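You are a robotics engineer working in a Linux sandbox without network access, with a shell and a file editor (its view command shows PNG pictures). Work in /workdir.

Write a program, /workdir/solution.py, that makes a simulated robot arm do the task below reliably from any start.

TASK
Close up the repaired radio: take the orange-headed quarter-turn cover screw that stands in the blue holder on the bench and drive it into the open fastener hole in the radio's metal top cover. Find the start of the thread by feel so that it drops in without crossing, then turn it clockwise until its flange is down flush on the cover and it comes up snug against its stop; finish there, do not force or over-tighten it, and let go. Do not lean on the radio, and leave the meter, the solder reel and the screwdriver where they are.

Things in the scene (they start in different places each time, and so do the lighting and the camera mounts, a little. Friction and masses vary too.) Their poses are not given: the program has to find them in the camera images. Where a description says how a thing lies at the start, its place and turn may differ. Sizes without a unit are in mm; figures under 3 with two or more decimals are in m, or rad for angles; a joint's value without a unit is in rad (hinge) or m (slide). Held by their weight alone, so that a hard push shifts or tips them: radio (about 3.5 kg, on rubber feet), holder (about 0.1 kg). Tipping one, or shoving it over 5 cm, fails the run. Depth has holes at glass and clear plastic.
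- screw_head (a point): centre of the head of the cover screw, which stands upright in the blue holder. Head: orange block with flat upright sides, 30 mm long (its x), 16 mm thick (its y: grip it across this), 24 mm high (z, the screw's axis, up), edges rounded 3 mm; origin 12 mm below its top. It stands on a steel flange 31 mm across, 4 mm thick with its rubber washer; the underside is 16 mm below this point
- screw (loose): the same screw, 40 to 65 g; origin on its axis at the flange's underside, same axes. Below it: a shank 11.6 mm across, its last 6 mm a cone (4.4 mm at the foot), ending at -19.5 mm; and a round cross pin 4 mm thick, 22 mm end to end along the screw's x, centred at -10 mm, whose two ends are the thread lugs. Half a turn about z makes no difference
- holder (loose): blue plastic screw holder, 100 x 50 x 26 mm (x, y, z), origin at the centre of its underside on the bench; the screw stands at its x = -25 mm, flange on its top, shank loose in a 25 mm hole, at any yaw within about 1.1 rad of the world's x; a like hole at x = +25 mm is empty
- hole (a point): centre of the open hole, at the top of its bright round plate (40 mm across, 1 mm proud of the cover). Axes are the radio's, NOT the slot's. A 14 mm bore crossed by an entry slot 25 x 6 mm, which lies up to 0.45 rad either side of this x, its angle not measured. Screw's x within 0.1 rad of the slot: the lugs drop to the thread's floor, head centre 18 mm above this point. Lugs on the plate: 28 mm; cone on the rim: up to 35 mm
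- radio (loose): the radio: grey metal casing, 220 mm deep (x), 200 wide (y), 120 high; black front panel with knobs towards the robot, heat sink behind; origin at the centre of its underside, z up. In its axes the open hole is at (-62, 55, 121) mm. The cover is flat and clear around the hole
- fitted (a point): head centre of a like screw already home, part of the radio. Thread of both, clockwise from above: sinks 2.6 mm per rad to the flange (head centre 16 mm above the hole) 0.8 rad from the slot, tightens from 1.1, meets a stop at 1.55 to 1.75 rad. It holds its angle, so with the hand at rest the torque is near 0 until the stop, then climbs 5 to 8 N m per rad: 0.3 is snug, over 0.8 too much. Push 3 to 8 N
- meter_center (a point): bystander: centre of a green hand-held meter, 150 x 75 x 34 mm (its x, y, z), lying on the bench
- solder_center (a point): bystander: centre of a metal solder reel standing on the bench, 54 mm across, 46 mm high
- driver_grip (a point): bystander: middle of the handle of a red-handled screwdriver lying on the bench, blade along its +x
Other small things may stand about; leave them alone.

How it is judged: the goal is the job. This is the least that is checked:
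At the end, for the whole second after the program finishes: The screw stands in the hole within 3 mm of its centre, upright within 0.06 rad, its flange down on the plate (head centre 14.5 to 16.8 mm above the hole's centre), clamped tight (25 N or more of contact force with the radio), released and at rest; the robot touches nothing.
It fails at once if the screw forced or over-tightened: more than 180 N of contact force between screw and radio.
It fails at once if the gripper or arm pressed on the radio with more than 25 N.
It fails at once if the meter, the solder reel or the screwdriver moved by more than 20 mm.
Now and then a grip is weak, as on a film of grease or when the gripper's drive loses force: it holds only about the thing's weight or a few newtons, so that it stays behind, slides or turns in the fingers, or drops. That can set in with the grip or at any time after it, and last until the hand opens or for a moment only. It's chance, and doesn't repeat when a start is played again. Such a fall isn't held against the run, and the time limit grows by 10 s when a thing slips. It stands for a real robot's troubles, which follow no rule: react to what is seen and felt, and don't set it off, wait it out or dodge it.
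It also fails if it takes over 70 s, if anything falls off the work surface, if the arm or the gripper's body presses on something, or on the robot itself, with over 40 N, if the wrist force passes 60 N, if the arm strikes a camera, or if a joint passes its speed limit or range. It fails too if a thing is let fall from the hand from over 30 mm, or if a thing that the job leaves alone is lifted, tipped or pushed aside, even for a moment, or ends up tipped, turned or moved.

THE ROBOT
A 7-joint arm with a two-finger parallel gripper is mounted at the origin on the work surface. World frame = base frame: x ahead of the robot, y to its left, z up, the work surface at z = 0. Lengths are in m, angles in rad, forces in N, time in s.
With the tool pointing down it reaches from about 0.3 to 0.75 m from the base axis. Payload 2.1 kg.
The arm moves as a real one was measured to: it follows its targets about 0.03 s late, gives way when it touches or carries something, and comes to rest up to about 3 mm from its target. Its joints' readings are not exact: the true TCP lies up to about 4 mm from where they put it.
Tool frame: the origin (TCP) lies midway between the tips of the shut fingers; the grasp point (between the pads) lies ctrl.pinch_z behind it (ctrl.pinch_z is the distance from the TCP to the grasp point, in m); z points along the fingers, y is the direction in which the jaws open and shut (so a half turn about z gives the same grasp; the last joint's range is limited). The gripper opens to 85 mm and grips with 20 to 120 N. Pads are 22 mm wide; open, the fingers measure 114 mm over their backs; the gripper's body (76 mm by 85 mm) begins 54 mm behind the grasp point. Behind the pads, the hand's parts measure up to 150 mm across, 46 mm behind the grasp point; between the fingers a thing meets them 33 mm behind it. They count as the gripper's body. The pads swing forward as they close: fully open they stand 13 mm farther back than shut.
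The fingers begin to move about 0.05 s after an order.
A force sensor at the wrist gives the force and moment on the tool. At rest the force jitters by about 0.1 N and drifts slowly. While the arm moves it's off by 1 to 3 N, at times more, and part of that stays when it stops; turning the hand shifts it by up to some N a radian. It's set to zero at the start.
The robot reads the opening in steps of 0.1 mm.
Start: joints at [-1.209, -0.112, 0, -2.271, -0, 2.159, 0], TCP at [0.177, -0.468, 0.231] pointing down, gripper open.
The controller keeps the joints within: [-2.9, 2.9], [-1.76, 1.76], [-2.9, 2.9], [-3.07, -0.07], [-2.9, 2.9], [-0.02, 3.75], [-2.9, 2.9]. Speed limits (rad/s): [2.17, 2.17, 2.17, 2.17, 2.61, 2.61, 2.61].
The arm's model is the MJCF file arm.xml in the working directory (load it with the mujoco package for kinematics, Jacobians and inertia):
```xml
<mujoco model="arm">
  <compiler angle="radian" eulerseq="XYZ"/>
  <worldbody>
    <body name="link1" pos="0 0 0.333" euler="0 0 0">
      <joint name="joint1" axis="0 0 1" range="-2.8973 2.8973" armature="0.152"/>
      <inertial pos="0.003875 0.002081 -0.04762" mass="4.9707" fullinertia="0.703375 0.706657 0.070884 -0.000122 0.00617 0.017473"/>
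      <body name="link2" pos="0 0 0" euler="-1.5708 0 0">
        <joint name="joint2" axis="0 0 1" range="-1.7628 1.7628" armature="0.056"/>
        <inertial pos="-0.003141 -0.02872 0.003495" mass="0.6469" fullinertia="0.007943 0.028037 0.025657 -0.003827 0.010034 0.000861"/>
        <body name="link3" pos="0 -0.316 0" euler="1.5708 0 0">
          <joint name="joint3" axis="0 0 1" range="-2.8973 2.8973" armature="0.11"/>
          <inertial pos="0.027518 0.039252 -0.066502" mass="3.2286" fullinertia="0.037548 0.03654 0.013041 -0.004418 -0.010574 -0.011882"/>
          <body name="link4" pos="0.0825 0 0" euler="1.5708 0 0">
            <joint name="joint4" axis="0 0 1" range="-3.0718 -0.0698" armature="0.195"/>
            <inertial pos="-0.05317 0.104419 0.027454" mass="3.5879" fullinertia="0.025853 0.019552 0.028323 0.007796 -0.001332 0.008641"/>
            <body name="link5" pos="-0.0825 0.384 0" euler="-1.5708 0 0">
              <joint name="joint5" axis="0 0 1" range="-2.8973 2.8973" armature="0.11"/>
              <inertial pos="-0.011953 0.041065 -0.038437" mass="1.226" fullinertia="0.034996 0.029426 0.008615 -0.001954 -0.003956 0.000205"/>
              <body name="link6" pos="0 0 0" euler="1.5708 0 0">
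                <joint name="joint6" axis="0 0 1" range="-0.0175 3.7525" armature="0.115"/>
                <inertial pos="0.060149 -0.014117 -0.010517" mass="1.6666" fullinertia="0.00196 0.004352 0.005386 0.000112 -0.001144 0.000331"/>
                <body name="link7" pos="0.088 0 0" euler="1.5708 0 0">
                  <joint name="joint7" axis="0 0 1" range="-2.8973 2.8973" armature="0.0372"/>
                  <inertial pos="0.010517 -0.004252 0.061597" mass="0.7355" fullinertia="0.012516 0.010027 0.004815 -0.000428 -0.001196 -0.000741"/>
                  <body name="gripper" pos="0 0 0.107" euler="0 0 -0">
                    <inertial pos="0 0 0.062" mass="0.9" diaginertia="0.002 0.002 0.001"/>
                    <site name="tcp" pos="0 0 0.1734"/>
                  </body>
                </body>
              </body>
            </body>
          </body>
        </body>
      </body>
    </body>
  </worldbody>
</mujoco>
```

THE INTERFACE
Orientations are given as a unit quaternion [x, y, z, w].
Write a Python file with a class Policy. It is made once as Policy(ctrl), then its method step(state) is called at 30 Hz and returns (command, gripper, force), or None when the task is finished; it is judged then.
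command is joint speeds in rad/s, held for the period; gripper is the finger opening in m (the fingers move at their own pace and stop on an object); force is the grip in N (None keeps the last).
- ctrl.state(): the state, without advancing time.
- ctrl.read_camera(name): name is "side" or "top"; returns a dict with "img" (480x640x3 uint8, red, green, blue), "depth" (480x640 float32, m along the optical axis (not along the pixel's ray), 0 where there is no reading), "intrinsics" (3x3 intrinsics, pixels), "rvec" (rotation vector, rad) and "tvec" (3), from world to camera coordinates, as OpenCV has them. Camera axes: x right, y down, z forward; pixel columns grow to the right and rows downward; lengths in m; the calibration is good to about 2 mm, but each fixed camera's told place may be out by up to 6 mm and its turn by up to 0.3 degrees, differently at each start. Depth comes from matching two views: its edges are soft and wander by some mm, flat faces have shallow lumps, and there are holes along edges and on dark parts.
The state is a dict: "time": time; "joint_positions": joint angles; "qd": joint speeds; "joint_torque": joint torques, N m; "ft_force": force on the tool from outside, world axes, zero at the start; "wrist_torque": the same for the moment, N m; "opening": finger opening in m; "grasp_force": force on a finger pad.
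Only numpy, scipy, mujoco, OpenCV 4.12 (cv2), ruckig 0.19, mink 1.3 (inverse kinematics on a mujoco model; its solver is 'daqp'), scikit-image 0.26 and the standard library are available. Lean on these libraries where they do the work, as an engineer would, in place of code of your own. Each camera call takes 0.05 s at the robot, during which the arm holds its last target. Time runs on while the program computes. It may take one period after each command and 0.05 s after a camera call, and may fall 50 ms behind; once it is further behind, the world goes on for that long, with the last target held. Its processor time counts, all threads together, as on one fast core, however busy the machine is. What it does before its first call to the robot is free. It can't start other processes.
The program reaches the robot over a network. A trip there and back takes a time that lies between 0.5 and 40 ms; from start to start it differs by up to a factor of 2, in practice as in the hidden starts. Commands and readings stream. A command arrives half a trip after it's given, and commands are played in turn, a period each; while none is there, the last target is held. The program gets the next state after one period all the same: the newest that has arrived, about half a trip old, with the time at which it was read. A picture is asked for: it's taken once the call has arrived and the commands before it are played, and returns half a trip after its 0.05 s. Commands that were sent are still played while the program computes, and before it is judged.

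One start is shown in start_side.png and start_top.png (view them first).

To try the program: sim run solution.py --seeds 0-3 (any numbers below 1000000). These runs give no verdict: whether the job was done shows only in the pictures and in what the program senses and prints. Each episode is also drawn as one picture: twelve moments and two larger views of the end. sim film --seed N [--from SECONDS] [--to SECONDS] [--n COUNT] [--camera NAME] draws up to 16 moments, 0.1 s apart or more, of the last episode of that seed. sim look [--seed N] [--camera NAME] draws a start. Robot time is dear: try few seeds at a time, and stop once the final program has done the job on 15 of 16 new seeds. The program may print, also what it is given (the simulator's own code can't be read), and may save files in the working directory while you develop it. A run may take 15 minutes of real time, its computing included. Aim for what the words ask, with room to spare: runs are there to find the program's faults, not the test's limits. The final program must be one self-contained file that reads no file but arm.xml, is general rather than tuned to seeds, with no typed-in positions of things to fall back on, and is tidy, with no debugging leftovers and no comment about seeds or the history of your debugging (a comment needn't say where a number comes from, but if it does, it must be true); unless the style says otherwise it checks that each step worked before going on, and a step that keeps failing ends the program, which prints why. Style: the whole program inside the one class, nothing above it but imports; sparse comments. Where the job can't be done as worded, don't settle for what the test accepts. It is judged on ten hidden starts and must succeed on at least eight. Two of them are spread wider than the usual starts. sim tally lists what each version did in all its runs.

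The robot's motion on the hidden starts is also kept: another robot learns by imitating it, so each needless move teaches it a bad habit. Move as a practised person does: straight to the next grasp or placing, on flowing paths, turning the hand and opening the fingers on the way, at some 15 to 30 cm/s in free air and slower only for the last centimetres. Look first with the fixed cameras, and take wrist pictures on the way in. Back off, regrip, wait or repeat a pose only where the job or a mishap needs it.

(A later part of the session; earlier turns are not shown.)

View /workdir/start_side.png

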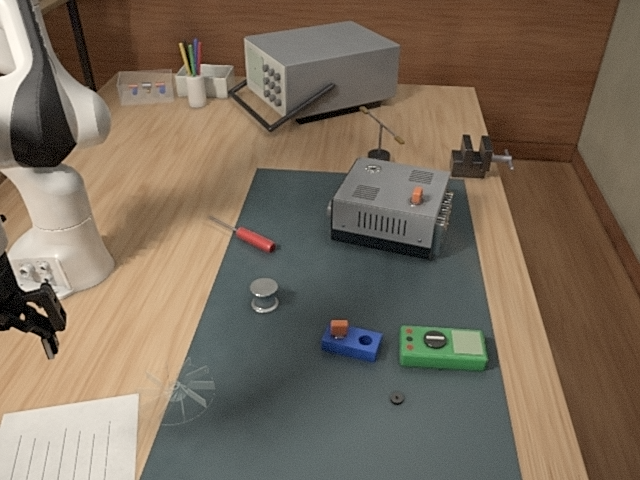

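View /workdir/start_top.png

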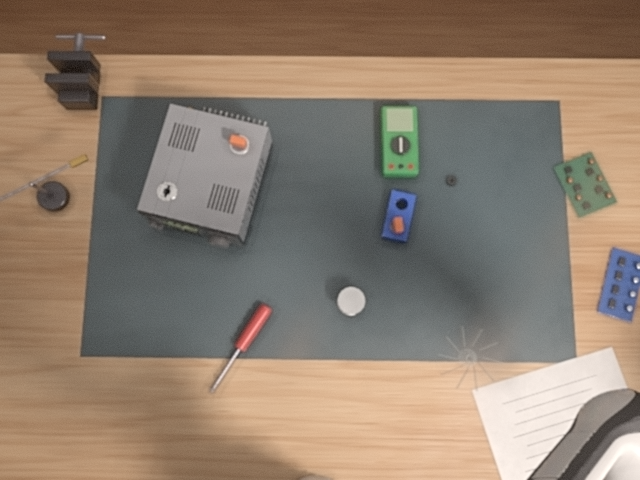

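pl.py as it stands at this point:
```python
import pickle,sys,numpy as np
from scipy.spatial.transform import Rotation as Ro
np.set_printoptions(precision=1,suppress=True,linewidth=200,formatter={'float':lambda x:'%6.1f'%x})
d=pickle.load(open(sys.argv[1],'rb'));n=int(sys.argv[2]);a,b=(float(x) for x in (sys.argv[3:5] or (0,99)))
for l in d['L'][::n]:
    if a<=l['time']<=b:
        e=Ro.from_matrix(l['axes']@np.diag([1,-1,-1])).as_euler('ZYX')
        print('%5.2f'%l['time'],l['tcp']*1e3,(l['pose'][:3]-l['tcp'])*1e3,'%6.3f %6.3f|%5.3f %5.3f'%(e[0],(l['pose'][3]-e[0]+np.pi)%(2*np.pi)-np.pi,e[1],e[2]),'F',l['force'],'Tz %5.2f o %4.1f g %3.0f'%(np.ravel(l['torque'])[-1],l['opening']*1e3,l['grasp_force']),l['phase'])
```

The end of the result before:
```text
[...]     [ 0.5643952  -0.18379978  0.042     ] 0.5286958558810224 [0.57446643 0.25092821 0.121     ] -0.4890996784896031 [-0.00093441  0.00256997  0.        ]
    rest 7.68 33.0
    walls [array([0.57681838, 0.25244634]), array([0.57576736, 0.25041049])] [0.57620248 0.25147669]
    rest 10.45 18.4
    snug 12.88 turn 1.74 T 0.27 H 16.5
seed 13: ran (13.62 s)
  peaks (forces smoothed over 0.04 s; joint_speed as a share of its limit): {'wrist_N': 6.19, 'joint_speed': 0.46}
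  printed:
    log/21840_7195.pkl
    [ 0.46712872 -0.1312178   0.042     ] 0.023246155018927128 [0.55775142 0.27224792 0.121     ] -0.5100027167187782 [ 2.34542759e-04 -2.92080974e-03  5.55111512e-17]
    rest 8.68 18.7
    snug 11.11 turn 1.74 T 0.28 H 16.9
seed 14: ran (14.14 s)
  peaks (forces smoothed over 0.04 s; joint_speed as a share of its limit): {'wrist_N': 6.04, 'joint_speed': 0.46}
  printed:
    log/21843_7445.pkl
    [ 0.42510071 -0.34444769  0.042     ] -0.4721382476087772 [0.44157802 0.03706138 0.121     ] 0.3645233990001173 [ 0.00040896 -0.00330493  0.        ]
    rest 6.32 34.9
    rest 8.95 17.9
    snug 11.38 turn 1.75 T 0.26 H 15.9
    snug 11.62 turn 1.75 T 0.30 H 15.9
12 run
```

```bash
cd /workdir; python pl.py log/21803_6173.pkl 3 6.2 12.6; echo; python pl.py log/21839_7164.pkl 3 7 10; echo; python pl.py log/21820_6534.pkl 4 6 11.5;
```

```bash
cd /workdir; python pl.py log/21843_7445.pkl 3 5.5 8.5; echo;  python pl.py log/21803_6175.pkl 3 6.3 8.2; cat > err.py <<'E'
import pickle,sys,numpy as np
np.set_printoptions(precision=1,suppress=True)
for f in sys.argv[1:]:
    d=pickle.load(open(f,'rb'));L=[l for l in d['L'] if 'tighten' in l['phase']]
    if not L: continue
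    c=[l for l in d['L'] if 'carry' in l['phase']]
    print(f,(L[0]['tcp']-d['info']['hole'])[:2]*1e3,(L[-1]['tcp']-d['info']['hole'])[:2]*1e3,'yaw %.2f'%(L[0]['pose'][3]-d['info']['slot']),'o %.1f %.1f'%(c[0]['opening']*1e3,L[-1]['opening']*1e3),'ming %.0f'%min(l['grasp_force'] for l in c+L),'maxq7 %.2f'%max(l['q'][6] for l in L))
E
python err.py log/218*
```

```text
 6.23 [ 430.2  154.2  160.1] [  -0.5    0.3   -3.1]  2.628  0.001|0.001 -0.001 F [  -0.5   -0.3    0.2] Tz -0.02 o 14.7 g  59 carry
 6.33 [ 430.4  154.3  156.9] [  -0.7    0.3   -1.4]  2.628  0.001|0.001 -0.001 F [   0.1    0.1   -1.1] Tz  0.00 o 14.7 g  59 seat/press/comply
 6.43 [ 430.5  154.5  155.4] [  -0.8    0.1   -2.0]  2.628  0.001|0.001 -0.002 F [  -0.2   -0.1   -0.7] Tz -0.01 o 14.7 g  59 seat/press/comply
 6.53 [ 430.4  154.4  154.3] [  -0.7    0.1   -2.9]  2.628  0.001|0.001 -0.002 F [  -0.4   -0.5   -0.6] Tz -0.00 o 14.7 g  59 seat/press/comply
 6.63 [ 430.3  154.4  152.1] [  -0.6    0.2   -2.6]  2.628  0.001|0.001 -0.002 F [  -0.1   -0.8   -1.2] Tz  0.00 o 14.7 g  59 seat/press/comply
 6.73 [ 430.5  154.5  150.0] [  -0.8    0.1   -1.9]  2.628  0.001|0.001 -0.002 F [  -0.5   -0.3    3.4] Tz  0.01 o 14.7 g  60 seat/press/comply
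 6.83 [ 430.9  154.6  150.0] [  -1.2   -0.1   -2.3]  2.628  0.001|0.002 -0.003 F [  -0.3   -0.2    3.5] Tz  0.01 o 14.7 g  60 seat/press/comply
 6.93 [ 430.9  154.6  150.0] [  -1.2   -0.1   -2.5]  2.628  0.001|0.002 -0.003 F [  -0.4   -0.3    4.0] Tz  0.01 o 14.7 g  60 seat/press/comply
 7.03 [ 430.9  154.6  150.0] [  -0.9    0.5   -2.7]  2.628  0.001|0.002 -0.003 F [  -0.4   -0.2    3.5] Tz  0.00 o 14.7 g  60 seat/feel_for_bore/comply
 7.13 [ 430.9  154.8  150.0] [  -0.0    1.9   -2.7]  2.628  0.001|0.002 -0.003 F [  -0.6   -1.2    4.3] Tz  0.01 o 14.7 g  60 seat/feel_for_bore/comply
 7.23 [ 431.6  155.8  150.1] [   0.1    2.4   -2.7]  2.629  0.000|0.003 -0.004 F [  -0.6   -1.4    4.5] Tz  0.01 o 14.7 g  60 seat/feel_for_bore/comply
 7.33 [ 432.9  157.8  150.3] [  -0.3    1.9   -2.7]  2.629  0.000|0.003 -0.005 F [  -0.3   -0.7    5.3] Tz -0.01 o 14.7 g  60 seat/feel_for_bore/comply
 7.43 [ 434.1  159.6  150.3] [  -0.6    1.7   -2.5]  2.629  0.000|0.004 -0.005 F [   0.1   -0.6    4.6] Tz -0.01 o 14.7 g  60 seat/feel_for_bore/comply
 7.53 [ 435.0  161.0  150.3] [  -0.6    1.9   -2.5]  2.629  0.000|0.004 -0.006 F [  -0.2   -1.5    3.9] Tz  0.01 o 14.7 g  60 seat/feel_for_bore/comply
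 7.63 [ 435.9  162.6  150.3] [  -0.6    1.9   -2.5]  2.629  0.000|0.004 -0.006 F [   0.1   -1.1    4.2] Tz -0.01 o 14.7 g  60 seat/feel_for_bore/comply
 7.73 [ 436.9  164.3  150.3] [  -1.3    0.7   -2.3]  2.629  0.000|0.004 -0.006 F [   0.1   -1.1    4.5] Tz -0.00 o 14.7 g  60 seat/feel_for_bore/comply
 7.83 [ 437.4  165.2  150.0] [  -2.7   -1.8   -2.1]  2.629  0.000|0.004 -0.006 F [   0.5   -0.0    3.7] Tz -0.01 o 14.7 g  60 seat/feel_for_bore/comply
 7.93 [ 437.4  164.9  150.0] [  -3.6   -3.0   -1.9]  2.628  0.001|0.004 -0.006 F [   0.1    0.7    4.8] Tz -0.01 o 14.7 g  60 seat/feel_for_bore/comply
 8.03 [ 437.1  163.9  150.2] [  -4.2   -3.6   -2.0]  2.626  0.003|0.004 -0.006 F [   0.6    0.5    3.9] Tz -0.01 o 14.7 g  60 seat/feel_for_bore/comply
 8.13 [ 436.0  162.2  150.3] [  -3.9   -3.5   -2.2]  2.626  0.003|0.004 -0.006 F [   0.3    0.3    4.3] Tz -0.01 o 14.7 g  60 seat/feel_for_bore/comply
 8.23 [ 434.8  160.4  150.3] [  -3.6   -3.2   -2.2]  2.626  0.003|0.003 -0.006 F [   1.0    0.3    3.8] Tz -0.01 o 14.7 g  60 seat/feel_for_bore/comply
 8.33 [ 433.9  158.9  150.3] [  -3.6   -3.3   -2.2]  2.626  0.003|0.003 -0.005 F [   0.3    0.7    4.4] Tz  0.01 o 14.7 g  60 seat/feel_for_bore/comply
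 8.43 [ 433.0  157.4  150.3] [  -3.6   -3.3   -2.2]  2.626  0.003|0.003 -0.005 F [   0.9    1.1    4.1] Tz  0.02 o 14.7 g  60 seat/feel_for_bore/comply
 8.53 [ 432.0  155.7  150.3] [  -3.5   -3.2   -2.2]  2.626  0.003|0.002 -0.005 F [   0.4    0.8    4.0] Tz  0.00 o 14.7 g  60 seat/feel_for_bore/comply
 8.63 [ 430.9  154.0  150.0] [  -3.3   -3.1   -2.0]  2.626  0.003|0.002 -0.004 F [   0.5    0.2    2.9] Tz  0.01 o 14.7 g  60 seat/feel_for_bore/comply
 8.73 [ 429.1  151.9  148.5] [  -2.3   -2.6   -1.3]  2.626  0.003|0.000 -0.002 F [   1.1    2.1    2.1] Tz -0.01 o 14.7 g  60 seat/feel_for_bore/comply
 8.83 [ 429.5  151.8  148.0] [  -3.6   -4.0   -1.7]  2.627  0.002|0.003 -0.005 F [   1.4    2.6    2.2] Tz  0.01 o 14.7 g  60 seat/feel_for_bore/comply
 8.93 [ 429.3  151.4  148.0] [  -4.3   -5.2   -2.2]  2.627  0.002|0.005 -0.007 F [   2.1    4.6    1.7] Tz -0.02 o 14.7 g  60 seat/feel_for_bore/comply
 9.03 [ 429.1  151.0  147.9] [  -4.3   -5.3   -2.3]  2.627  0.002|0.006 -0.009 F [   2.8    6.3    2.5] Tz -0.00 o 14.7 g  60 seat/feel_for_bore/travel
 9.13 [ 429.1  150.9  148.0] [  -3.3   -3.7   -2.4]  2.627  0.002|0.007 -0.011 F [   2.9    5.8    2.2] Tz  0.00 o 14.7 g  60 seat/feel_for_bore/travel
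 9.23 [ 429.1  151.2  148.1] [  -1.3   -0.9   -2.5]  2.628  0.001|0.007 -0.011 F [   2.4    3.5    1.5] Tz -0.00 o 14.7 g  60 seat/feel_for_bore/travel
 9.33 [ 429.8  151.9  147.7] [   0.2    1.4   -2.1]  2.629  0.000|0.006 -0.010 F [   0.9    0.3    2.1] Tz -0.01 o 14.7 g  60 seat/feel_for_bore/travel
 9.43 [ 430.5  152.4  147.2] [   0.3    2.1   -1.6]  2.628  0.001|0.002 -0.005 F [  -2.0   -2.5    4.3] Tz -0.02 o 14.7 g  60 seat/feel_for_bore/travel
 9.53 [ 430.7  152.6  147.2] [   0.6    1.5   -1.6]  2.628  0.001|-0.001 -0.001 F [  -2.7   -3.5    4.8] Tz  0.01 o 14.7 g  60 seat/feel_for_bore/comply
 9.63 [ 430.7  152.5  147.2] [  -0.4   -0.4   -1.7]  2.628  0.001|-0.001 -0.001 F [  -2.4   -2.3    4.2] Tz  0.00 o 14.7 g  60 seat/press/comply
 9.73 [ 430.8  152.2  147.2] [  -0.6   -0.3   -1.9]  2.627  0.001|-0.001 -0.001 F [  -2.0   -1.2    3.4] Tz -0.00 o 14.7 g  60 seat/press/comply
 9.83 [ 430.8  152.2  147.1] [  -0.8   -0.4   -2.1]  2.627  0.001|-0.001 -0.001 F [  -1.7   -1.4    4.3] Tz -0.01 o 14.7 g  60 seat/press/comply
 9.93 [ 430.8  152.2  147.1] [  -0.2    0.6   -1.9]  2.627  0.001|-0.001 -0.001 F [  -1.8   -1.4    4.8] Tz  0.01 o 14.7 g  60 seat/feel_for_bore/comply
10.03 [ 430.8  152.2  147.1] [   0.6    2.2   -1.9]  2.627  0.001|-0.000 -0.001 F [  -1.7   -1.6    4.4] Tz  0.01 o 14.7 g  60 seat/feel_for_bore/comply
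10.13 [ 430.9  152.5  147.1] [   1.4    3.5   -1.9]  2.628  0.001|-0.000 -0.001 F [  -2.9   -3.4    4.6] Tz  0.01 o 14.7 g  60 seat/feel_for_bore/comply
10.23 [ 431.2  152.7  147.0] [   1.4    3.8   -1.4]  2.628  0.001|-0.000 0.000 F [  -4.0   -5.5    5.6] Tz  0.00 o 14.7 g  60 seat/feel_for_bore/comply
10.33 [ 431.2  152.8  147.1] [   0.5    2.1   -1.2]  2.628  0.001|-0.001 0.003 F [  -3.7   -5.2    4.8] Tz  0.02 o 14.7 g  60 seat/feel_for_bore/comply
10.43 [ 431.2  152.7  147.0] [  -0.4    0.7   -1.0]  2.628  0.001|-0.001 0.003 F [  -4.0   -4.2    5.3] Tz  0.00 o 14.7 g  60 seat/feel_for_bore/comply
10.53 [ 431.0  152.4  147.1] [  -1.1   -0.6   -1.0]  2.628  0.001|-0.001 0.003 F [  -1.8   -1.7    3.3] Tz  0.01 o 14.7 g  60 seat/feel_for_bore/comply
10.63 [ 430.8  152.1  147.2] [  -1.8   -1.9   -1.2]  2.627  0.002|0.000 0.001 F [  -1.3   -0.5    2.9] Tz  0.01 o 14.7 g  60 seat/feel_for_bore/comply
10.73 [ 430.7  151.7  147.2] [  -2.6   -3.0   -1.5]  2.627  0.002|0.002 -0.002 F [  -0.3    1.3    2.2] Tz  0.00 o 14.7 g  60 seat/feel_for_bore/comply
10.83 [ 431.0  150.9  147.1] [  -3.8   -3.8   -2.1]  2.627  0.002|0.005 -0.004 F [   1.7    2.2    2.0] Tz -0.01 o 14.7 g  60 seat/feel_for_bore/comply
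10.93 [ 431.6  149.7  146.8] [  -5.2   -4.2   -2.2]  2.627  0.002|0.007 -0.007 F [   2.9    2.2    1.9] Tz -0.00 o 14.7 g  60 seat/feel_for_bore/comply
11.03 [ 432.0  147.5  146.7] [  -6.1   -3.7   -2.4]  2.626  0.003|0.008 -0.008 F [   4.0    1.9    3.0] Tz  0.00 o 14.7 g  60 seat/feel_for_bore/comply
11.13 [ 432.0  146.2  146.9] [  -6.7   -4.2   -2.9]  2.627  0.002|0.010 -0.010 F [   5.2    3.0    2.3] Tz  0.01 o 14.7 g  60 seat/feel_for_bore/comply
11.23 [ 431.9  145.9  146.9] [  -6.6   -4.4   -3.1]  2.627  0.002|0.011 -0.012 F [   5.8    4.9    3.1] Tz -0.00 o 14.7 g  60 seat/feel_for_bore/travel
11.33 [ 431.8  145.8  147.0] [  -5.5   -2.9   -3.2]  2.627  0.002|0.011 -0.013 F [   5.8    4.6    2.9] Tz  0.01 o 14.7 g  60 seat/feel_for_bore/travel
11.43 [ 431.9  145.9  147.1] [  -3.3   -0.1   -3.3]  2.627  0.002|0.011 -0.013 F [   5.0    2.9    2.3] Tz -0.01 o 14.7 g  60 seat/feel_for_bore/travel
11.53 [ 432.5  146.6  146.7] [  -1.7    1.8   -2.9]  2.628  0.001|0.010 -0.012 F [   3.0    0.6    2.7] Tz  0.00 o 14.7 g  60 seat/feel_for_bore/travel
11.63 [ 433.6  148.1  145.3] [  -2.1    1.3   -1.5]  2.629  0.000|0.007 -0.008 F [   2.1   -0.7    0.8] Tz -0.01 o 14.7 g  60 seat/feel_for_bore/travel
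11.73 [ 434.2  149.3  144.1] [  -2.1   -0.2   -0.9]  2.629  0.000|0.005 -0.006 F [   2.4    0.6   -0.7] Tz  0.00 o 14.7 g  59 seat/feel_for_bore/comply
11.83 [ 434.4  149.4  143.9] [  -0.0   -0.0   -2.7]  2.629  0.000|0.005 -0.006 F [   1.0   -0.5    0.1] Tz  0.01 o 14.7 g  59 seat/press/comply
11.93 [ 434.8  149.4  141.9] [  -0.4   -0.0   -2.7]  2.628  0.000|0.002 -0.003 F [   1.3   -0.7    0.0] Tz  0.00 o 14.7 g  59 seat/press/comply
12.03 [ 435.1  149.5  139.2] [  -0.7   -0.1   -2.0]  2.628  0.001|0.001 -0.002 F [  -0.1   -0.2   -0.7] Tz  0.03 o 14.7 g  59 seat/press/comply
12.13 [ 435.3  149.5  137.5] [  -0.9   -0.1   -2.3]  2.628  0.001|0.001 -0.001 F [   0.6   -0.6   -0.4] Tz  0.00 o 14.7 g  59 seat/press/comply
12.23 [ 435.2  149.5  135.9] [  -0.8   -0.1   -2.7]  2.628  0.001|0.001 -0.002 F [   0.4   -0.3   -0.3] Tz -0.00 o 14.7 g  59 seat/press/comply
12.33 [ 435.3  149.5  133.9] [  -0.9   -0.1   -2.7]  2.628  0.001|0.002 -0.002 F [   1.0   -0.7   -0.2] Tz -0.01 o 14.7 g  59 seat/press/comply
12.43 [ 435.6  149.6  132.8] [  -1.2   -0.2   -2.1]  2.628  0.001|0.002 -0.003 F [  -1.0   -0.9    5.1] Tz  0.00 o 14.7 g  60 seat/press/comply
12.53 [ 435.6  149.5  132.8] [  -1.3   -0.2   -2.1]  2.626 -0.030|0.002 -0.003 F [  -0.9   -0.7    5.3] Tz  0.02 o 14.7 g  60 tighten/comply

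 7.05 [ 575.2  250.5  152.8] [  -0.7    0.4   -2.6]  2.651  0.002|0.002 -0.000 F [   0.9    0.5   -1.1] Tz -0.01 o 14.7 g  59 seat/press/comply
 7.15 [ 575.3  250.6  150.3] [  -0.8    0.4   -1.7]  2.651  0.002|0.002 -0.000 F [  -1.1   -0.5    1.8] Tz  0.00 o 14.7 g  60 seat/press/comply
 7.25 [ 575.8  251.0  149.7] [  -1.4   -0.1   -2.6]  2.651  0.002|0.003 -0.002 F [   0.2    0.5    0.6] Tz -0.00 o 14.7 g  59 seat/press/comply
 7.35 [ 576.0  251.5  148.5] [  -1.5   -0.5   -2.8]  2.651  0.002|0.003 -0.003 F [   0.8    1.0    1.8] Tz -0.00 o 14.7 g  59 seat/press/comply
 7.45 [ 576.2  251.5  147.9] [  -1.8   -0.6   -2.5]  2.651  0.002|0.004 -0.004 F [   0.2    0.4    3.4] Tz  0.00 o 14.7 g  60 seat/press/comply
 7.55 [ 576.2  251.5  147.9] [  -1.8   -0.6   -2.8]  2.651  0.002|0.004 -0.003 F [   0.5    0.5    3.4] Tz  0.02 o 14.7 g  60 seat/press/comply
 7.65 [ 576.2  251.5  147.9] [  -1.7   -0.5   -3.1]  2.651  0.002|0.004 -0.003 F [   0.2    0.7    3.5] Tz  0.01 o 14.7 g  60 seat/press/comply
 7.75 [ 576.2  251.5  147.8] [  -0.9    1.0   -3.1]  2.651  0.002|0.004 -0.004 F [  -0.1    0.3    4.0] Tz -0.00 o 14.7 g  60 seat/feel_for_bore/comply
 7.85 [ 576.3  251.8  147.8] [  -0.2    2.3   -2.9]  2.651  0.001|0.004 -0.004 F [  -1.0   -1.9    5.0] Tz  0.02 o 14.7 g  60 seat/feel_for_bore/comply
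 7.95 [ 576.5  252.1  147.7] [   0.5    3.6   -2.6]  2.651  0.001|0.003 -0.002 F [  -1.7   -3.6    5.2] Tz  0.02 o 14.7 g  60 seat/feel_for_bore/comply
 8.05 [ 576.7  252.4  147.7] [   1.1    4.9   -2.3]  2.652  0.001|0.001 0.001 F [  -2.9   -5.3    5.4] Tz  0.03 o 14.7 g  60 seat/feel_for_bore/comply
 8.15 [ 576.9  252.5  147.7] [   0.1    3.2   -2.1]  2.652  0.000|-0.001 0.003 F [  -3.2   -5.6    5.3] Tz  0.05 o 14.7 g  60 seat/feel_for_bore/comply
 8.25 [ 576.9  252.3  147.7] [  -0.8    1.8   -1.9]  2.652  0.001|-0.001 0.004 F [  -3.0   -4.2    5.3] Tz  0.03 o 14.7 g  60 seat/feel_for_bore/comply
 8.35 [ 576.8  252.1  147.7] [  -1.5    0.4   -1.8]  2.652  0.001|-0.000 0.004 F [  -1.9   -2.5    4.1] Tz  0.02 o 14.7 g  60 seat/feel_for_bore/comply
 8.45 [ 576.6  251.8  147.8] [  -2.1   -0.9   -1.8]  2.652  0.001|0.001 0.001 F [  -0.7   -0.6    3.6] Tz  0.01 o 14.7 g  60 seat/feel_for_bore/comply
 8.55 [ 576.4  251.5  147.8] [  -2.8   -2.2   -2.0]  2.651  0.001|0.004 -0.001 F [  -0.1    1.0    3.1] Tz -0.01 o 14.7 g  60 seat/feel_for_bore/comply
 8.65 [ 576.2  251.2  147.7] [  -3.5   -3.5   -2.2]  2.650  0.002|0.005 -0.004 F [   0.9    2.4    3.1] Tz -0.01 o 14.7 g  60 seat/feel_for_bore/comply
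 8.75 [ 576.1  250.9  147.7] [  -4.1   -4.8   -2.4]  2.650  0.002|0.005 -0.007 F [   2.1    4.5    2.8] Tz -0.02 o 14.7 g  60 seat/feel_for_bore/comply
 8.85 [ 575.9  250.6  147.7] [  -4.8   -6.0   -2.6]  2.650  0.002|0.006 -0.010 F [   2.6    5.5    2.6] Tz -0.03 o 14.7 g  60 seat/feel_for_bore/comply
 8.95 [ 575.7  250.3  147.8] [  -4.8   -6.2   -2.7]  2.650  0.002|0.007 -0.013 F [   3.2    6.6    2.8] Tz -0.02 o 14.7 g  60 seat/feel_for_bore/travel
 9.05 [ 575.6  250.2  147.8] [  -3.7   -4.7   -2.7]  2.650  0.002|0.008 -0.015 F [   3.7    7.3    2.9] Tz -0.02 o 14.7 g  60 seat/feel_for_bore/travel
 9.15 [ 575.7  250.5  147.9] [  -1.7   -2.1   -2.8]  2.650  0.002|0.008 -0.015 F [   2.8    4.9    2.3] Tz -0.03 o 14.7 g  60 seat/feel_for_bore/travel
 9.25 [ 576.1  250.9  147.8] [  -0.3   -0.1   -2.7]  2.651  0.002|0.006 -0.013 F [   0.5    1.7    3.9] Tz  0.02 o 14.7 g  60 seat/feel_for_bore/travel
 9.35 [ 576.7  251.4  147.6] [  -0.4    0.1   -2.6]  2.651  0.001|0.001 -0.007 F [  -1.2   -0.1    4.6] Tz  0.01 o 14.7 g  60 seat/feel_for_bore/travel
 9.45 [ 576.8  251.4  147.6] [   0.5   -0.6   -2.5]  2.652  0.001|-0.000 -0.005 F [  -1.6   -0.6    4.1] Tz  0.00 o 14.7 g  60 seat/feel_for_bore/comply
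 9.55 [ 577.0  251.3  147.6] [   1.9   -1.4   -2.5]  2.651  0.001|-0.000 -0.005 F [  -2.0   -0.8    4.1] Tz  0.02 o 14.7 g  60 seat/feel_for_bore/comply
 9.65 [ 578.4  250.6  147.6] [   2.1   -1.5   -2.4]  2.650  0.003|0.001 -0.005 F [  -2.0    0.2    3.8] Tz  0.01 o 14.7 g  60 seat/feel_for_bore/comply
 9.75 [ 580.8  249.1  146.7] [   1.3   -0.8   -2.8]  2.649  0.003|0.002 -0.004 F [   0.9    0.0    0.6] Tz -0.02 o 14.7 g  59 seat/feel_for_bore/comply
 9.85 [ 582.8  248.0  144.0] [  -0.6    0.3   -2.1]  2.649  0.003|0.001 -0.003 F [   0.3    0.1   -0.7] Tz -0.01 o 14.7 g  59 seat/press/comply
 9.95 [ 583.0  248.0  141.2] [  -0.8    0.3   -1.3]  2.650  0.003|-0.000 -0.002 F [  -0.2    0.2   -0.6] Tz -0.02 o 14.7 g  59 seat/press/comply

 6.01 [ 556.5  100.3  162.0] [   0.1    0.4   -3.3]  0.280 -0.001|0.001 -0.002 F [   1.0    0.3    0.2] Tz -0.01 o 15.6 g  19 carry
 6.14 [ 556.8   99.5  157.2] [  -0.2    1.1   -1.3]  0.278  0.001|0.001 -0.002 F [   0.8   -0.2   -0.9] Tz -0.01 o 15.6 g  19 carry
 6.28 [ 556.9   99.8  154.8] [  -0.3    0.8   -1.5]  0.279  0.000|0.001 -0.002 F [   0.0    0.6   -0.3] Tz  0.02 o 15.6 g  19 seat/press/comply
 6.41 [ 556.7   99.8  153.2] [  -0.1    0.8   -2.5]  0.279  0.000|0.001 -0.002 F [   0.2    0.4    0.6] Tz -0.01 o 15.6 g  19 seat/press/comply
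 6.54 [ 556.7   99.8  150.0] [  -0.1    0.8   -1.9]  0.279  0.000|0.001 -0.002 F [   0.0    0.2   -0.3] Tz  0.00 o 15.6 g  19 seat/press/comply
 6.67 [ 556.8   99.9  147.4] [  -0.3    0.8   -1.9]  0.279  0.000|0.001 -0.002 F [  -0.1    0.9    0.2] Tz  0.01 o 15.6 g  19 seat/press/comply
 6.81 [ 557.2  100.2  145.4] [  -0.6    0.5   -2.3]  0.279  0.000|-0.000 -0.002 F [  -0.2    1.1    0.7] Tz -0.00 o 15.6 g  19 seat/press/comply
 6.94 [ 557.0  101.0  143.3] [  -0.4   -0.1   -2.3]  0.279 -0.000|-0.000 -0.001 F [   0.2    2.1    0.8] Tz -0.01 o 15.6 g  19 seat/press/comply
 7.08 [ 556.8  101.2  140.6] [  -0.2    0.1   -2.1]  0.279 -0.000|0.000 -0.001 F [   0.1    2.7    0.6] Tz -0.00 o 15.6 g  19 seat/press/comply
 7.21 [ 556.6  101.4  138.1] [   0.0   -0.0   -2.1]  0.280 -0.000|0.001 -0.000 F [  -0.7    1.3    0.3] Tz -0.00 o 15.6 g  19 seat/press/comply
 7.34 [ 556.7  101.4  135.5] [  -0.1    0.0   -2.2]  0.280 -0.000|0.001 -0.000 F [  -0.2    1.9    0.3] Tz  0.01 o 15.6 g  19 seat/press/comply
 7.47 [ 556.6  101.7  133.1] [  -0.0   -0.1   -2.1]  0.280 -0.001|0.001 -0.000 F [  -0.4    1.9    1.5] Tz  0.00 o 15.6 g  19 seat/press/comply
 7.61 [ 557.1  101.8  131.8] [  -0.6    0.0   -1.5]  0.280 -0.001|-0.000 -0.000 F [  -0.6    2.0    2.5] Tz -0.01 o 15.6 g  19 seat/press/comply
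 7.74 [ 557.0  101.9  131.8] [  -0.5    0.1   -2.0]  0.277 -0.031|-0.000 -0.000 F [  -0.0    1.7    3.2] Tz  0.01 o 15.6 g  19 tighten/comply
 7.88 [ 557.2  101.6  131.4] [  -0.7    0.6   -2.2]  0.205 -0.081|-0.001 0.001 F [   0.3    1.6    2.5] Tz  0.04 o 15.6 g  19 tighten/comply
 8.01 [ 557.4  101.7  130.5] [  -0.9    0.6   -2.1]  0.054 -0.091|-0.001 0.002 F [  -0.1    1.9    3.8] Tz  0.01 o 15.6 g  19 tighten/comply
 8.14 [ 557.3  101.9  129.6] [  -0.8    0.5   -2.2] -0.105 -0.091|-0.000 0.002 F [  -0.9    1.2    2.2] Tz  0.02 o 15.6 g  19 tighten/comply
 8.28 [ 557.4  102.0  128.7] [  -0.9    0.5   -2.0] -0.266 -0.091|-0.000 0.002 F [   0.5    1.9    2.4] Tz  0.00 o 15.6 g  19 tighten/comply
 8.41 [ 557.4  102.2  128.2] [  -0.9    0.3   -2.5] -0.425 -0.091|0.001 0.003 F [   0.5    1.3    1.3] Tz -0.00 o 15.6 g  19 tighten/comply
 8.54 [ 557.5  102.6  127.5] [  -1.0    0.2   -2.5] -0.585 -0.091|0.001 0.003 F [  -0.2    2.4    3.8] Tz  0.01 o 15.6 g  19 tighten/comply
 8.68 [ 557.7  102.8  127.4] [  -1.2    0.2   -2.6] -0.745 -0.091|0.001 0.003 F [   0.8    2.1    3.4] Tz  0.01 o 15.8 g  19 tighten/comply
 8.81 [ 557.7  103.0  127.4] [  -1.2    0.3   -2.9] -0.902 -0.073|0.001 0.004 F [   0.8    2.3    4.1] Tz  0.01 o 15.8 g  19 tighten/comply
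 8.94 [ 557.9  103.1  127.3] [  -1.4    0.2   -3.1] -1.022 -0.053|0.001 0.004 F [   1.1    1.1    4.4] Tz  0.05 o 15.8 g  19 tighten/comply
 9.07 [ 558.0  103.2  127.3] [  -1.5    0.2   -3.1] -1.110 -0.039|0.002 0.004 F [   0.2    0.2    5.5] Tz  0.09 o 15.8 g  19 tighten/comply
 9.21 [ 558.1  103.3  127.3] [  -1.5    0.1   -3.1] -1.174 -0.031|0.002 0.004 F [   0.0    0.5    4.1] Tz  0.11 o 15.8 g  19 tighten/comply
 9.34 [ 558.1  103.4  127.3] [  -1.6    0.0   -3.2] -1.227 -0.031|0.002 0.005 F [   0.5    0.5    4.8] Tz  0.12 o 15.8 g  19 tighten/comply
 9.47 [ 558.2  103.4  127.3] [  -1.6   -0.0   -3.3] -1.281 -0.031|0.003 0.005 F [  -0.2    1.4    4.0] Tz  0.12 o 15.8 g  19 tighten/comply
 9.61 [ 558.2  103.5  127.3] [  -1.7   -0.1   -3.2] -1.334 -0.031|0.003 0.005 F [   0.5    0.6    5.5] Tz  0.15 o 15.8 g  19 tighten/comply
 9.74 [ 558.3  103.5  127.3] [  -1.8   -0.1   -3.1] -1.386 -0.032|0.003 0.005 F [   0.6    1.2    5.3] Tz  0.22 o 15.8 g  19 tighten/comply
 9.88 [ 558.4  103.6  127.3] [  -1.8   -0.2   -3.1] -1.433 -0.010|0.003 0.005 F [   1.0    0.8    4.8] Tz  0.29 o 15.8 g  19 tighten/comply
10.01 [ 558.4  103.6  127.3] [  -1.8   -0.2   -3.2] -1.440 -0.002|0.002 0.005 F [   0.9    0.9    4.5] Tz  0.28 o 15.9 g  18 tighten/comply
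10.14 [ 558.6  103.7  127.5] [  -0.2   -0.0   -0.2] -1.441 -0.002|0.002 0.005 F [  -0.7    0.5    1.2] Tz  0.29 o 15.9 g  16 let_go/open
10.28 [ 558.5  103.7  127.4] [  -0.2   -0.0   -0.1] -1.444  0.001|0.003 0.003 F [  -0.7    0.9    1.0] Tz  0.00 o 32.7 g   0 let_go/travel
10.41 [ 558.6  103.8  127.4] [  -0.2   -0.2    1.8] -1.443  0.001|0.003 0.003 F [  -0.8    0.7    0.5] Tz  0.02 o 40.9 g   0 let_go/travel
10.54 [ 559.5  103.9  129.2] [  -1.1   -0.3    9.0] -1.444  0.001|0.003 0.003 F [  -1.0    1.1   -0.4] Tz  0.01 o 45.0 g   0 let_go/travel
10.68 [ 560.3  104.1  140.5] [  -2.0   -0.5   13.6] -1.444  0.001|0.003 0.005 F [  -0.6    1.8    0.2] Tz  0.02 o 45.0 g   0 let_go/travel
10.81 [ 559.9  104.1  160.5] [  -1.5   -0.5   10.5] -1.443  0.001|0.003 0.005 F [  -1.2    0.4    0.8] Tz  0.02 o 45.0 g   0 let_go/travel
10.94 [ 559.4  104.1  177.1] [  -1.1   -0.4    6.0] -1.443  0.000|0.003 0.005 F [  -2.5    0.8    0.9] Tz  0.02 o 45.0 g   0 let_go/travel
11.07 [ 559.4  104.1  186.1] [  -1.0   -0.4    0.9] -1.443  0.000|0.003 0.003 F [  -0.8    0.0    0.7] Tz  0.02 o 45.0 g   0 let_go/travel
11.21 [ 559.2  104.0  187.4] [  -0.8   -0.4   -0.1] -1.443  0.000|0.003 0.002 F [  -1.0    0.9    0.1] Tz  0.02 o 45.0 g   0
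```

```text
 5.55 [ 441.6   36.6  158.5] [   0.0    0.4   -2.6]  0.363  0.002|0.001 0.001 F [   0.6   -0.5   -1.0] Tz -0.00 o 14.7 g  59 carry
 5.65 [ 441.7   36.9  155.8] [  -0.1    0.1   -1.3]  0.363  0.001|0.000 0.001 F [   0.1    0.8   -1.0] Tz  0.00 o 14.7 g  59 seat/press/comply
 5.75 [ 441.8   37.0  154.7] [  -0.2    0.1   -2.1]  0.364  0.001|0.000 0.001 F [   0.3    0.8    0.4] Tz  0.00 o 14.7 g  59 seat/press/comply
 5.85 [ 441.6   36.9  153.3] [  -0.0    0.2   -2.6]  0.363  0.001|0.000 0.001 F [  -0.0    0.3    0.2] Tz  0.00 o 14.7 g  59 seat/press/comply
 5.95 [ 441.6   36.9  150.9] [   0.0    0.2   -2.3]  0.363  0.001|0.000 0.001 F [  -0.4    0.4    0.1] Tz -0.00 o 14.7 g  59 seat/press/comply
 6.05 [ 442.0   36.9  149.3] [  -0.5    0.2   -1.5]  0.363  0.001|-0.001 0.001 F [   0.1   -0.4    3.4] Tz -0.00 o 14.7 g  60 seat/press/comply
 6.15 [ 442.4   36.7  149.4] [  -0.9    0.3   -1.9]  0.363  0.001|-0.002 0.000 F [  -0.0    0.4    3.6] Tz  0.00 o 14.7 g  60 seat/press/comply
 6.25 [ 442.4   36.8  149.4] [  -0.9    0.3   -2.2]  0.363  0.001|-0.002 0.000 F [   0.2    0.2    3.7] Tz -0.01 o 14.7 g  60 seat/press/comply
 6.35 [ 442.5   36.8  149.4] [  -1.3    1.4   -2.3]  0.363  0.001|-0.002 0.000 F [   0.1    0.5    3.9] Tz -0.01 o 14.7 g  60 seat/feel_for_bore/comply
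 6.45 [ 442.4   37.2  149.4] [  -1.9    2.7   -2.3]  0.364  0.000|-0.002 0.000 F [   0.5   -0.6    4.2] Tz -0.01 o 14.7 g  60 seat/feel_for_bore/comply
 6.55 [ 442.4   38.8  149.5] [  -2.6    2.8   -1.9]  0.364  0.000|-0.003 -0.000 F [   0.2   -0.5    6.8] Tz -0.02 o 14.7 g  60 seat/feel_for_bore/comply
 6.65 [ 442.3   41.0  149.8] [  -3.1    2.2   -1.9]  0.364  0.000|-0.003 -0.000 F [   0.9    0.2    5.4] Tz -0.01 o 14.7 g  60 seat/feel_for_bore/comply
 6.75 [ 441.9   42.8  149.8] [  -3.3    2.1   -1.7]  0.364  0.000|-0.003 -0.000 F [   0.4    0.7    4.6] Tz -0.02 o 14.7 g  60 seat/feel_for_bore/comply
 6.85 [ 441.1   44.3  149.8] [  -3.2    2.3   -1.8]  0.364  0.000|-0.003 -0.000 F [   0.4   -0.1    3.7] Tz  0.02 o 14.7 g  60 seat/feel_for_bore/comply
 6.95 [ 440.4   46.0  149.7] [  -3.1    2.3   -1.7]  0.364  0.000|-0.003 -0.000 F [   0.0    0.1    3.7] Tz  0.01 o 14.7 g  60 seat/feel_for_bore/comply
 7.05 [ 439.5   47.8  149.4] [  -2.4    1.0   -1.5]  0.364  0.000|-0.002 -0.000 F [   0.1   -0.0    2.6] Tz -0.00 o 14.7 g  60 seat/feel_for_bore/comply
 7.15 [ 438.6   49.0  148.9] [  -0.9   -1.8   -1.5]  0.365 -0.000|-0.001 0.000 F [  -0.4    0.6    4.0] Tz -0.00 o 14.7 g  60 seat/feel_for_bore/comply
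 7.25 [ 438.8   48.1  149.0] [  -0.4   -2.7   -1.6]  0.363  0.002|-0.002 0.000 F [   0.1    1.9    3.7] Tz  0.01 o 14.7 g  60 seat/feel_for_bore/comply
 7.35 [ 438.9   47.6  149.0] [   0.1   -3.8   -1.5]  0.363  0.001|-0.002 0.001 F [  -0.8    3.9    4.5] Tz  0.02 o 14.7 g  60 seat/feel_for_bore/comply
 7.45 [ 439.1   46.9  149.1] [   0.5   -4.8   -1.6]  0.363  0.001|-0.002 0.000 F [  -1.0    2.1    4.7] Tz  0.01 o 14.7 g  60 seat/feel_for_bore/comply
 7.55 [ 440.7   42.8  149.9] [  -0.4   -2.4   -2.3]  0.361  0.003|-0.004 -0.000 F [  -0.1    0.7    3.6] Tz  0.01 o 14.7 g  60 seat/feel_for_bore/comply
 7.65 [ 441.1   40.1  149.8] [  -0.2   -1.3   -2.2]  0.362  0.003|-0.004 -0.000 F [  -0.5    1.2    4.0] Tz  0.00 o 14.7 g  60 seat/feel_for_bore/comply
 7.75 [ 441.5   39.6  149.8] [   0.1   -2.5   -2.1]  0.362  0.002|-0.004 -0.000 F [  -0.4    1.7    4.2] Tz  0.02 o 14.7 g  60 seat/feel_for_bore/comply
 7.85 [ 442.1   38.2  149.8] [   0.1   -2.8   -2.1]  0.362  0.002|-0.004 -0.000 F [  -0.3    1.3    4.2] Tz  0.02 o 14.7 g  60 seat/feel_for_bore/comply
 7.95 [ 442.8   35.9  149.4] [   0.1   -2.2   -1.9]  0.362  0.003|-0.004 0.000 F [   0.4    1.2    2.5] Tz  0.00 o 14.7 g  60 seat/feel_for_bore/comply
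 8.05 [ 442.4   33.7  147.8] [   1.1   -1.7   -1.9]  0.362  0.003|-0.000 0.001 F [   0.5    0.9   -0.3] Tz -0.01 o 14.7 g  59 seat/feel_for_bore/comply
 8.15 [ 443.0   32.2  145.7] [  -0.3    0.5   -1.8]  0.362  0.003|-0.000 0.001 F [   0.9    1.0    0.2] Tz  0.01 o 14.7 g  59 seat/press/comply
 8.25 [ 442.9   32.0  144.1] [  -0.2    0.7   -2.1]  0.362  0.003|0.001 0.001 F [  -0.2    0.0    0.6] Tz  0.02 o 14.7 g  59 seat/press/comply
 8.35 [ 442.3   31.9  142.5] [   0.3    0.7   -2.4]  0.362  0.002|0.001 0.001 F [  -0.8    0.2    0.9] Tz  0.01 o 14.7 g  59 seat/press/comply
 8.45 [ 442.2   31.9  140.4] [   0.4    0.8   -2.1]  0.362  0.002|0.001 0.001 F [  -1.0   -0.4    0.6] Tz  0.01 o 14.7 g  59 seat/press/comply

 6.35 [ 457.1  288.5  157.7] [  -0.2    0.6   -1.6]  0.317  0.001|0.002 0.000 F [  -0.3    0.6   -1.6] Tz -0.02 o 14.7 g  59 carry
 6.45 [ 457.2  288.7  155.4] [  -0.2    0.4   -1.3]  0.317  0.001|0.001 0.000 F [   0.0   -0.3   -0.3] Tz  0.02 o 14.7 g  59 seat/press/comply
 6.55 [ 457.1  288.8  154.5] [  -0.1    0.3   -2.4]  0.317  0.001|0.001 0.001 F [  -0.1    0.0   -0.1] Tz  0.01 o 14.7 g  59 seat/press/comply
 6.65 [ 456.9  288.7  152.8] [  -0.0    0.4   -2.6]  0.317  0.001|0.001 0.000 F [   0.3    0.5   -0.1] Tz  0.01 o 14.7 g  59 seat/press/comply
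 6.75 [ 457.0  288.8  150.4] [  -0.1    0.4   -1.7]  0.317  0.001|0.001 0.001 F [   0.1    0.1    2.3] Tz  0.00 o 14.7 g  59 seat/press/comply
 6.85 [ 457.7  288.4  149.4] [  -0.8    0.8   -2.5]  0.316  0.002|0.000 0.000 F [   0.4   -1.0    0.3] Tz  0.02 o 14.7 g  59 seat/press/comply
 6.95 [ 458.0  288.0  148.2] [  -1.0    1.0   -2.9]  0.316  0.002|0.000 -0.000 F [   0.9   -1.6    1.5] Tz  0.02 o 14.7 g  59 seat/press/comply
 7.05 [ 458.5  287.4  146.9] [  -1.3    1.2   -2.2]  0.316  0.002|-0.001 -0.001 F [   1.8   -2.4    2.2] Tz  0.02 o 14.7 g  59 seat/press/comply
 7.15 [ 458.9  287.1  146.2] [  -1.3    1.2   -2.2]  0.315  0.003|-0.001 -0.001 F [   1.9   -2.5    1.7] Tz  0.02 o 14.7 g  59 seat/press/comply
 7.25 [ 459.0  286.9  145.9] [  -1.2    1.0   -2.6]  0.315  0.003|-0.001 -0.001 F [   2.0   -2.6    2.1] Tz  0.02 o 14.7 g  60 seat/press/comply
 7.35 [ 459.2  286.6  145.2] [  -1.3    1.0   -2.5]  0.315  0.003|-0.001 -0.001 F [   1.3   -2.5    2.1] Tz  0.03 o 14.7 g  60 seat/press/comply
 7.45 [ 459.5  286.1  144.2] [  -1.2    1.2   -3.0]  0.315  0.003|-0.001 -0.001 F [   1.9   -2.1    0.5] Tz  0.02 o 14.7 g  59 seat/press/comply
 7.55 [ 459.7  285.8  142.1] [  -1.1    1.1   -2.9]  0.315  0.003|-0.001 -0.001 F [   2.2   -2.3    0.1] Tz  0.02 o 14.7 g  59 seat/press/comply
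 7.65 [ 459.7  285.5  139.8] [  -0.9    1.2   -2.5]  0.315  0.003|0.000 -0.002 F [   1.4   -1.8    0.2] Tz  0.01 o 14.7 g  59 seat/press/comply
 7.75 [ 459.8  285.5  137.7] [  -0.9    1.0   -2.4]  0.315  0.003|0.000 -0.002 F [   1.3   -1.6   -0.0] Tz  0.02 o 14.7 g  59 seat/press/comply
 7.85 [ 459.8  285.3  136.0] [  -0.8    0.9   -2.5]  0.315  0.003|0.000 -0.002 F [   0.9   -2.7    0.9] Tz  0.01 o 14.7 g  59 seat/press/comply
 7.95 [ 459.6  284.9  134.2] [  -0.6    1.2   -2.5]  0.315  0.003|0.001 -0.002 F [   0.6   -1.4    0.5] Tz  0.00 o 14.7 g  59 seat/press/comply
 8.05 [ 459.8  285.1  133.2] [  -0.8    0.9   -1.9]  0.315  0.003|-0.000 -0.002 F [  -0.1   -1.8    4.6] Tz -0.00 o 14.7 g  60 seat/press/comply
 8.15 [ 459.9  285.1  133.2] [  -0.9    0.7   -2.0]  0.315 -0.030|-0.000 -0.002 F [  -0.2   -1.6    4.4] Tz  0.01 o 14.7 g  60 tighten/comply
log/21803_6169.pkl [0.7 1.1] [5.4 2.9] yaw -0.01 o 14.7 14.7 ming 59 maxq7 2.28
log/21803_6171.pkl [0.6 0.7] [3.8 1.6] yaw -0.01 o 14.7 14.7 ming 59 maxq7 2.29
log/21803_6173.pkl [ 5.9 -5. ] [ 6.1 -5. ] yaw 3.14 o 14.7 14.7 ming 59 maxq7 -0.57
log/21803_6175.pkl [ 2.9 -4. ] [ 0.7 -8.3] yaw -0.01 o 14.7 14.7 ming 59 maxq7 1.97
log/21819_6481.pkl [1.  0.1] [10.8  1.9] yaw -0.01 o 14.7 14.7 ming 59 maxq7 2.50
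log/21820_6534.pkl [0.4 1.2] [1.8 3. ] yaw -0.01 o 14.7 15.9 ming 18 maxq7 1.63
log/21821_6587.pkl [-0.2 -2.4] [ 1.8 -2.1] yaw -0.01 o 14.7 14.7 ming 60 maxq7 2.26
log/21827_6839.pkl [1.  0.2] [ 2.3 -0. ] yaw -0.01 o 14.7 14.7 ming 59 maxq7 2.25
log/21836_6992.pkl [1.3 1.6] [6.1 2.9] yaw -0.01 o 14.7 14.7 ming 59 maxq7 2.28
log/21839_7164.pkl [ 9.  -2.7] [ 4.8 -3.8] yaw 3.14 o 14.7 14.7 ming 59 maxq7 -0.51
log/21840_7195.pkl [ 4.8 -1. ] [ 2.9 -1.5] yaw 3.14 o 14.7 14.7 ming 59 maxq7 -0.44
log/21843_7445.pkl [ 0.6 -5.3] [3.4 0.2] yaw -0.01 o 14.7 14.7 ming 59 maxq7 1.47
```

```bash
cd /workdir; cat > p_inj.py <<'E'

_Q=Policy
class Policy(_Q):
    t0=None;n=0
    def step(s,st):
        r=super().step(st)
        if r is None: return r
        if s.t0 is None and 'carry' in s.L[-1]['phase']:
            s.t0=st['time']+INJ(np.random.default_rng(os.getpid()))
        if s.t0 is not None and st['time']>s.t0 and s.n<NN:
            if s.n==0: print('INJECT',st['time'],s.tcp)
            s.n+=1;r=(r[0],0.021,r[2])
        return r
E
(cat p_head.py p_main.py p_vis.py p_dev.py p_inj.py; echo "INJ=lambda r:r.uniform(.6,1.8);NN=7") > inj.py; sim run inj.py --seeds 20-27 | grep -v drawn
```

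```text
seed 20: ran (10.53 s)
  peaks (forces smoothed over 0.04 s; joint_speed as a share of its limit): {'wrist_N': 3.06, 'joint_speed': 0.32}
  printed:
    log/21947_16097.pkl
    [ 0.43948609 -0.18370803  0.042     ] 0.034231278652330444 [0.44761237 0.26887326 0.121     ] -0.1781232218275004 [-0.00031765 -0.00216641  0.        ]
    INJECT 4.05 [ 0.44235014 -0.12821893  0.19453855]
    MISHAP 4.8167 the screw slipped out of the fingers
seed 21: ran (11.03 s)
  peaks (forces smoothed over 0.04 s; joint_speed as a share of its limit): {'wrist_N': 3.03, 'joint_speed': 0.3}
  printed:
    log/21947_16098.pkl
    [ 0.4924764  -0.25861714  0.042     ] -0.00537132209143909 [0.53221286 0.12597882 0.121     ] 0.15508081536710927 [-0.00079323 -0.0006194   0.        ]
    INJECT 4.375 [ 0.51001183 -0.10720292  0.22578196]
    MISHAP 5.1417 the screw slipped out of the fingers
seed 22: ran (10.72 s)
  peaks (forces smoothed over 0.04 s; joint_speed as a share of its limit): {'wrist_N': 3.06, 'joint_speed': 0.31}
  printed:
    log/21947_16099.pkl
    [ 0.49378561 -0.1280877   0.042     ] -0.24601884817019837 [0.50313268 0.20989929 0.121     ] 0.07728440992594843 [0.00143405 0.00203313 0.        ]
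    INJECT 4.125 [ 0.49593797 -0.11386122  0.16168188]
    MISHAP 4.8917 the screw slipped out of the fingers
seed 23: ran (11.07 s)
  peaks (forces smoothed over 0.04 s; joint_speed as a share of its limit): {'wrist_N': 2.45, 'joint_speed': 0.42}
  printed:
    log/21947_16101.pkl
    [ 0.53848719 -0.13723363  0.042     ] -0.5347169285150404 [0.57044181 0.26350974 0.121     ] -0.6403099716249732 [-1.84262991e-03  1.37661964e-03  5.55111512e-17]
    INJECT 4.3167 [ 0.54383024 -0.08660287  0.19344984]
    MISHAP 5.0833 the screw slipped out of the fingers
seed 24: ran (10.95 s)
  peaks (forces smoothed over 0.04 s; joint_speed as a share of its limit): {'wrist_N': 3.08, 'joint_speed': 0.31}
  printed:
    log/21959_16808.pkl
    [ 0.57919451 -0.29171847  0.042     ] 0.10135434486186434 [0.57154135 0.07809576 0.121     ] -0.3361204411401728 [-2.33872766e-06 -3.86951026e-03  0.00000000e+00]
    INJECT 4.4333 [ 0.5792771  -0.17816993  0.22064034]
    MISHAP 5.2 the screw slipped out of the fingers
seed 25: ran (10.71 s)
  peaks (forces smoothed over 0.04 s; joint_speed as a share of its limit): {'wrist_N': 2.97, 'joint_speed': 0.38}
  printed:
    log/21960_16900.pkl
    [ 0.51137727 -0.12353305  0.042     ] 0.2630430527773324 [0.57085271 0.2335394  0.121     ] -0.4185847283873645 [ 9.85847279e-04  1.70752265e-03 -5.55111512e-17]
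    INJECT 4.1417 [ 0.51511201 -0.11413378  0.14861957]
    MISHAP 4.9083 the screw slipped out of the fingers
seed 26: ran (10.09 s)
  peaks (forces smoothed over 0.04 s; joint_speed as a share of its limit): {'wrist_N': 2.94, 'joint_speed': 0.28}
  printed:
    log/21960_16903.pkl
    [ 0.55014957 -0.28499496  0.042     ] -0.4062234481993574 [0.52986537 0.08030478 0.121     ] 0.5168971845240338 [0.00215178 0.00053565 0.        ]
    INJECT 3.8917 [ 0.55108588 -0.27698203  0.14400894]
    MISHAP 4.6583 the screw slipped out of the fingers
seed 27: ran (10.51 s)
  peaks (forces smoothed over 0.04 s; joint_speed as a share of its limit): {'wrist_N': 2.87, 'joint_speed': 0.31}
  printed:
    log/21961_16906.pkl
    [ 0.50284768 -0.10492241  0.042     ] -0.8010749649913693 [0.49760228 0.25977649 0.121     ] 0.2177918129008658 [-0.00193258 -0.00155514  0.        ]
    INJECT 4.0083 [ 0.50462831 -0.09757514  0.13924419]
    MISHAP 4.775 the screw slipped out of the fingers
8 run
```

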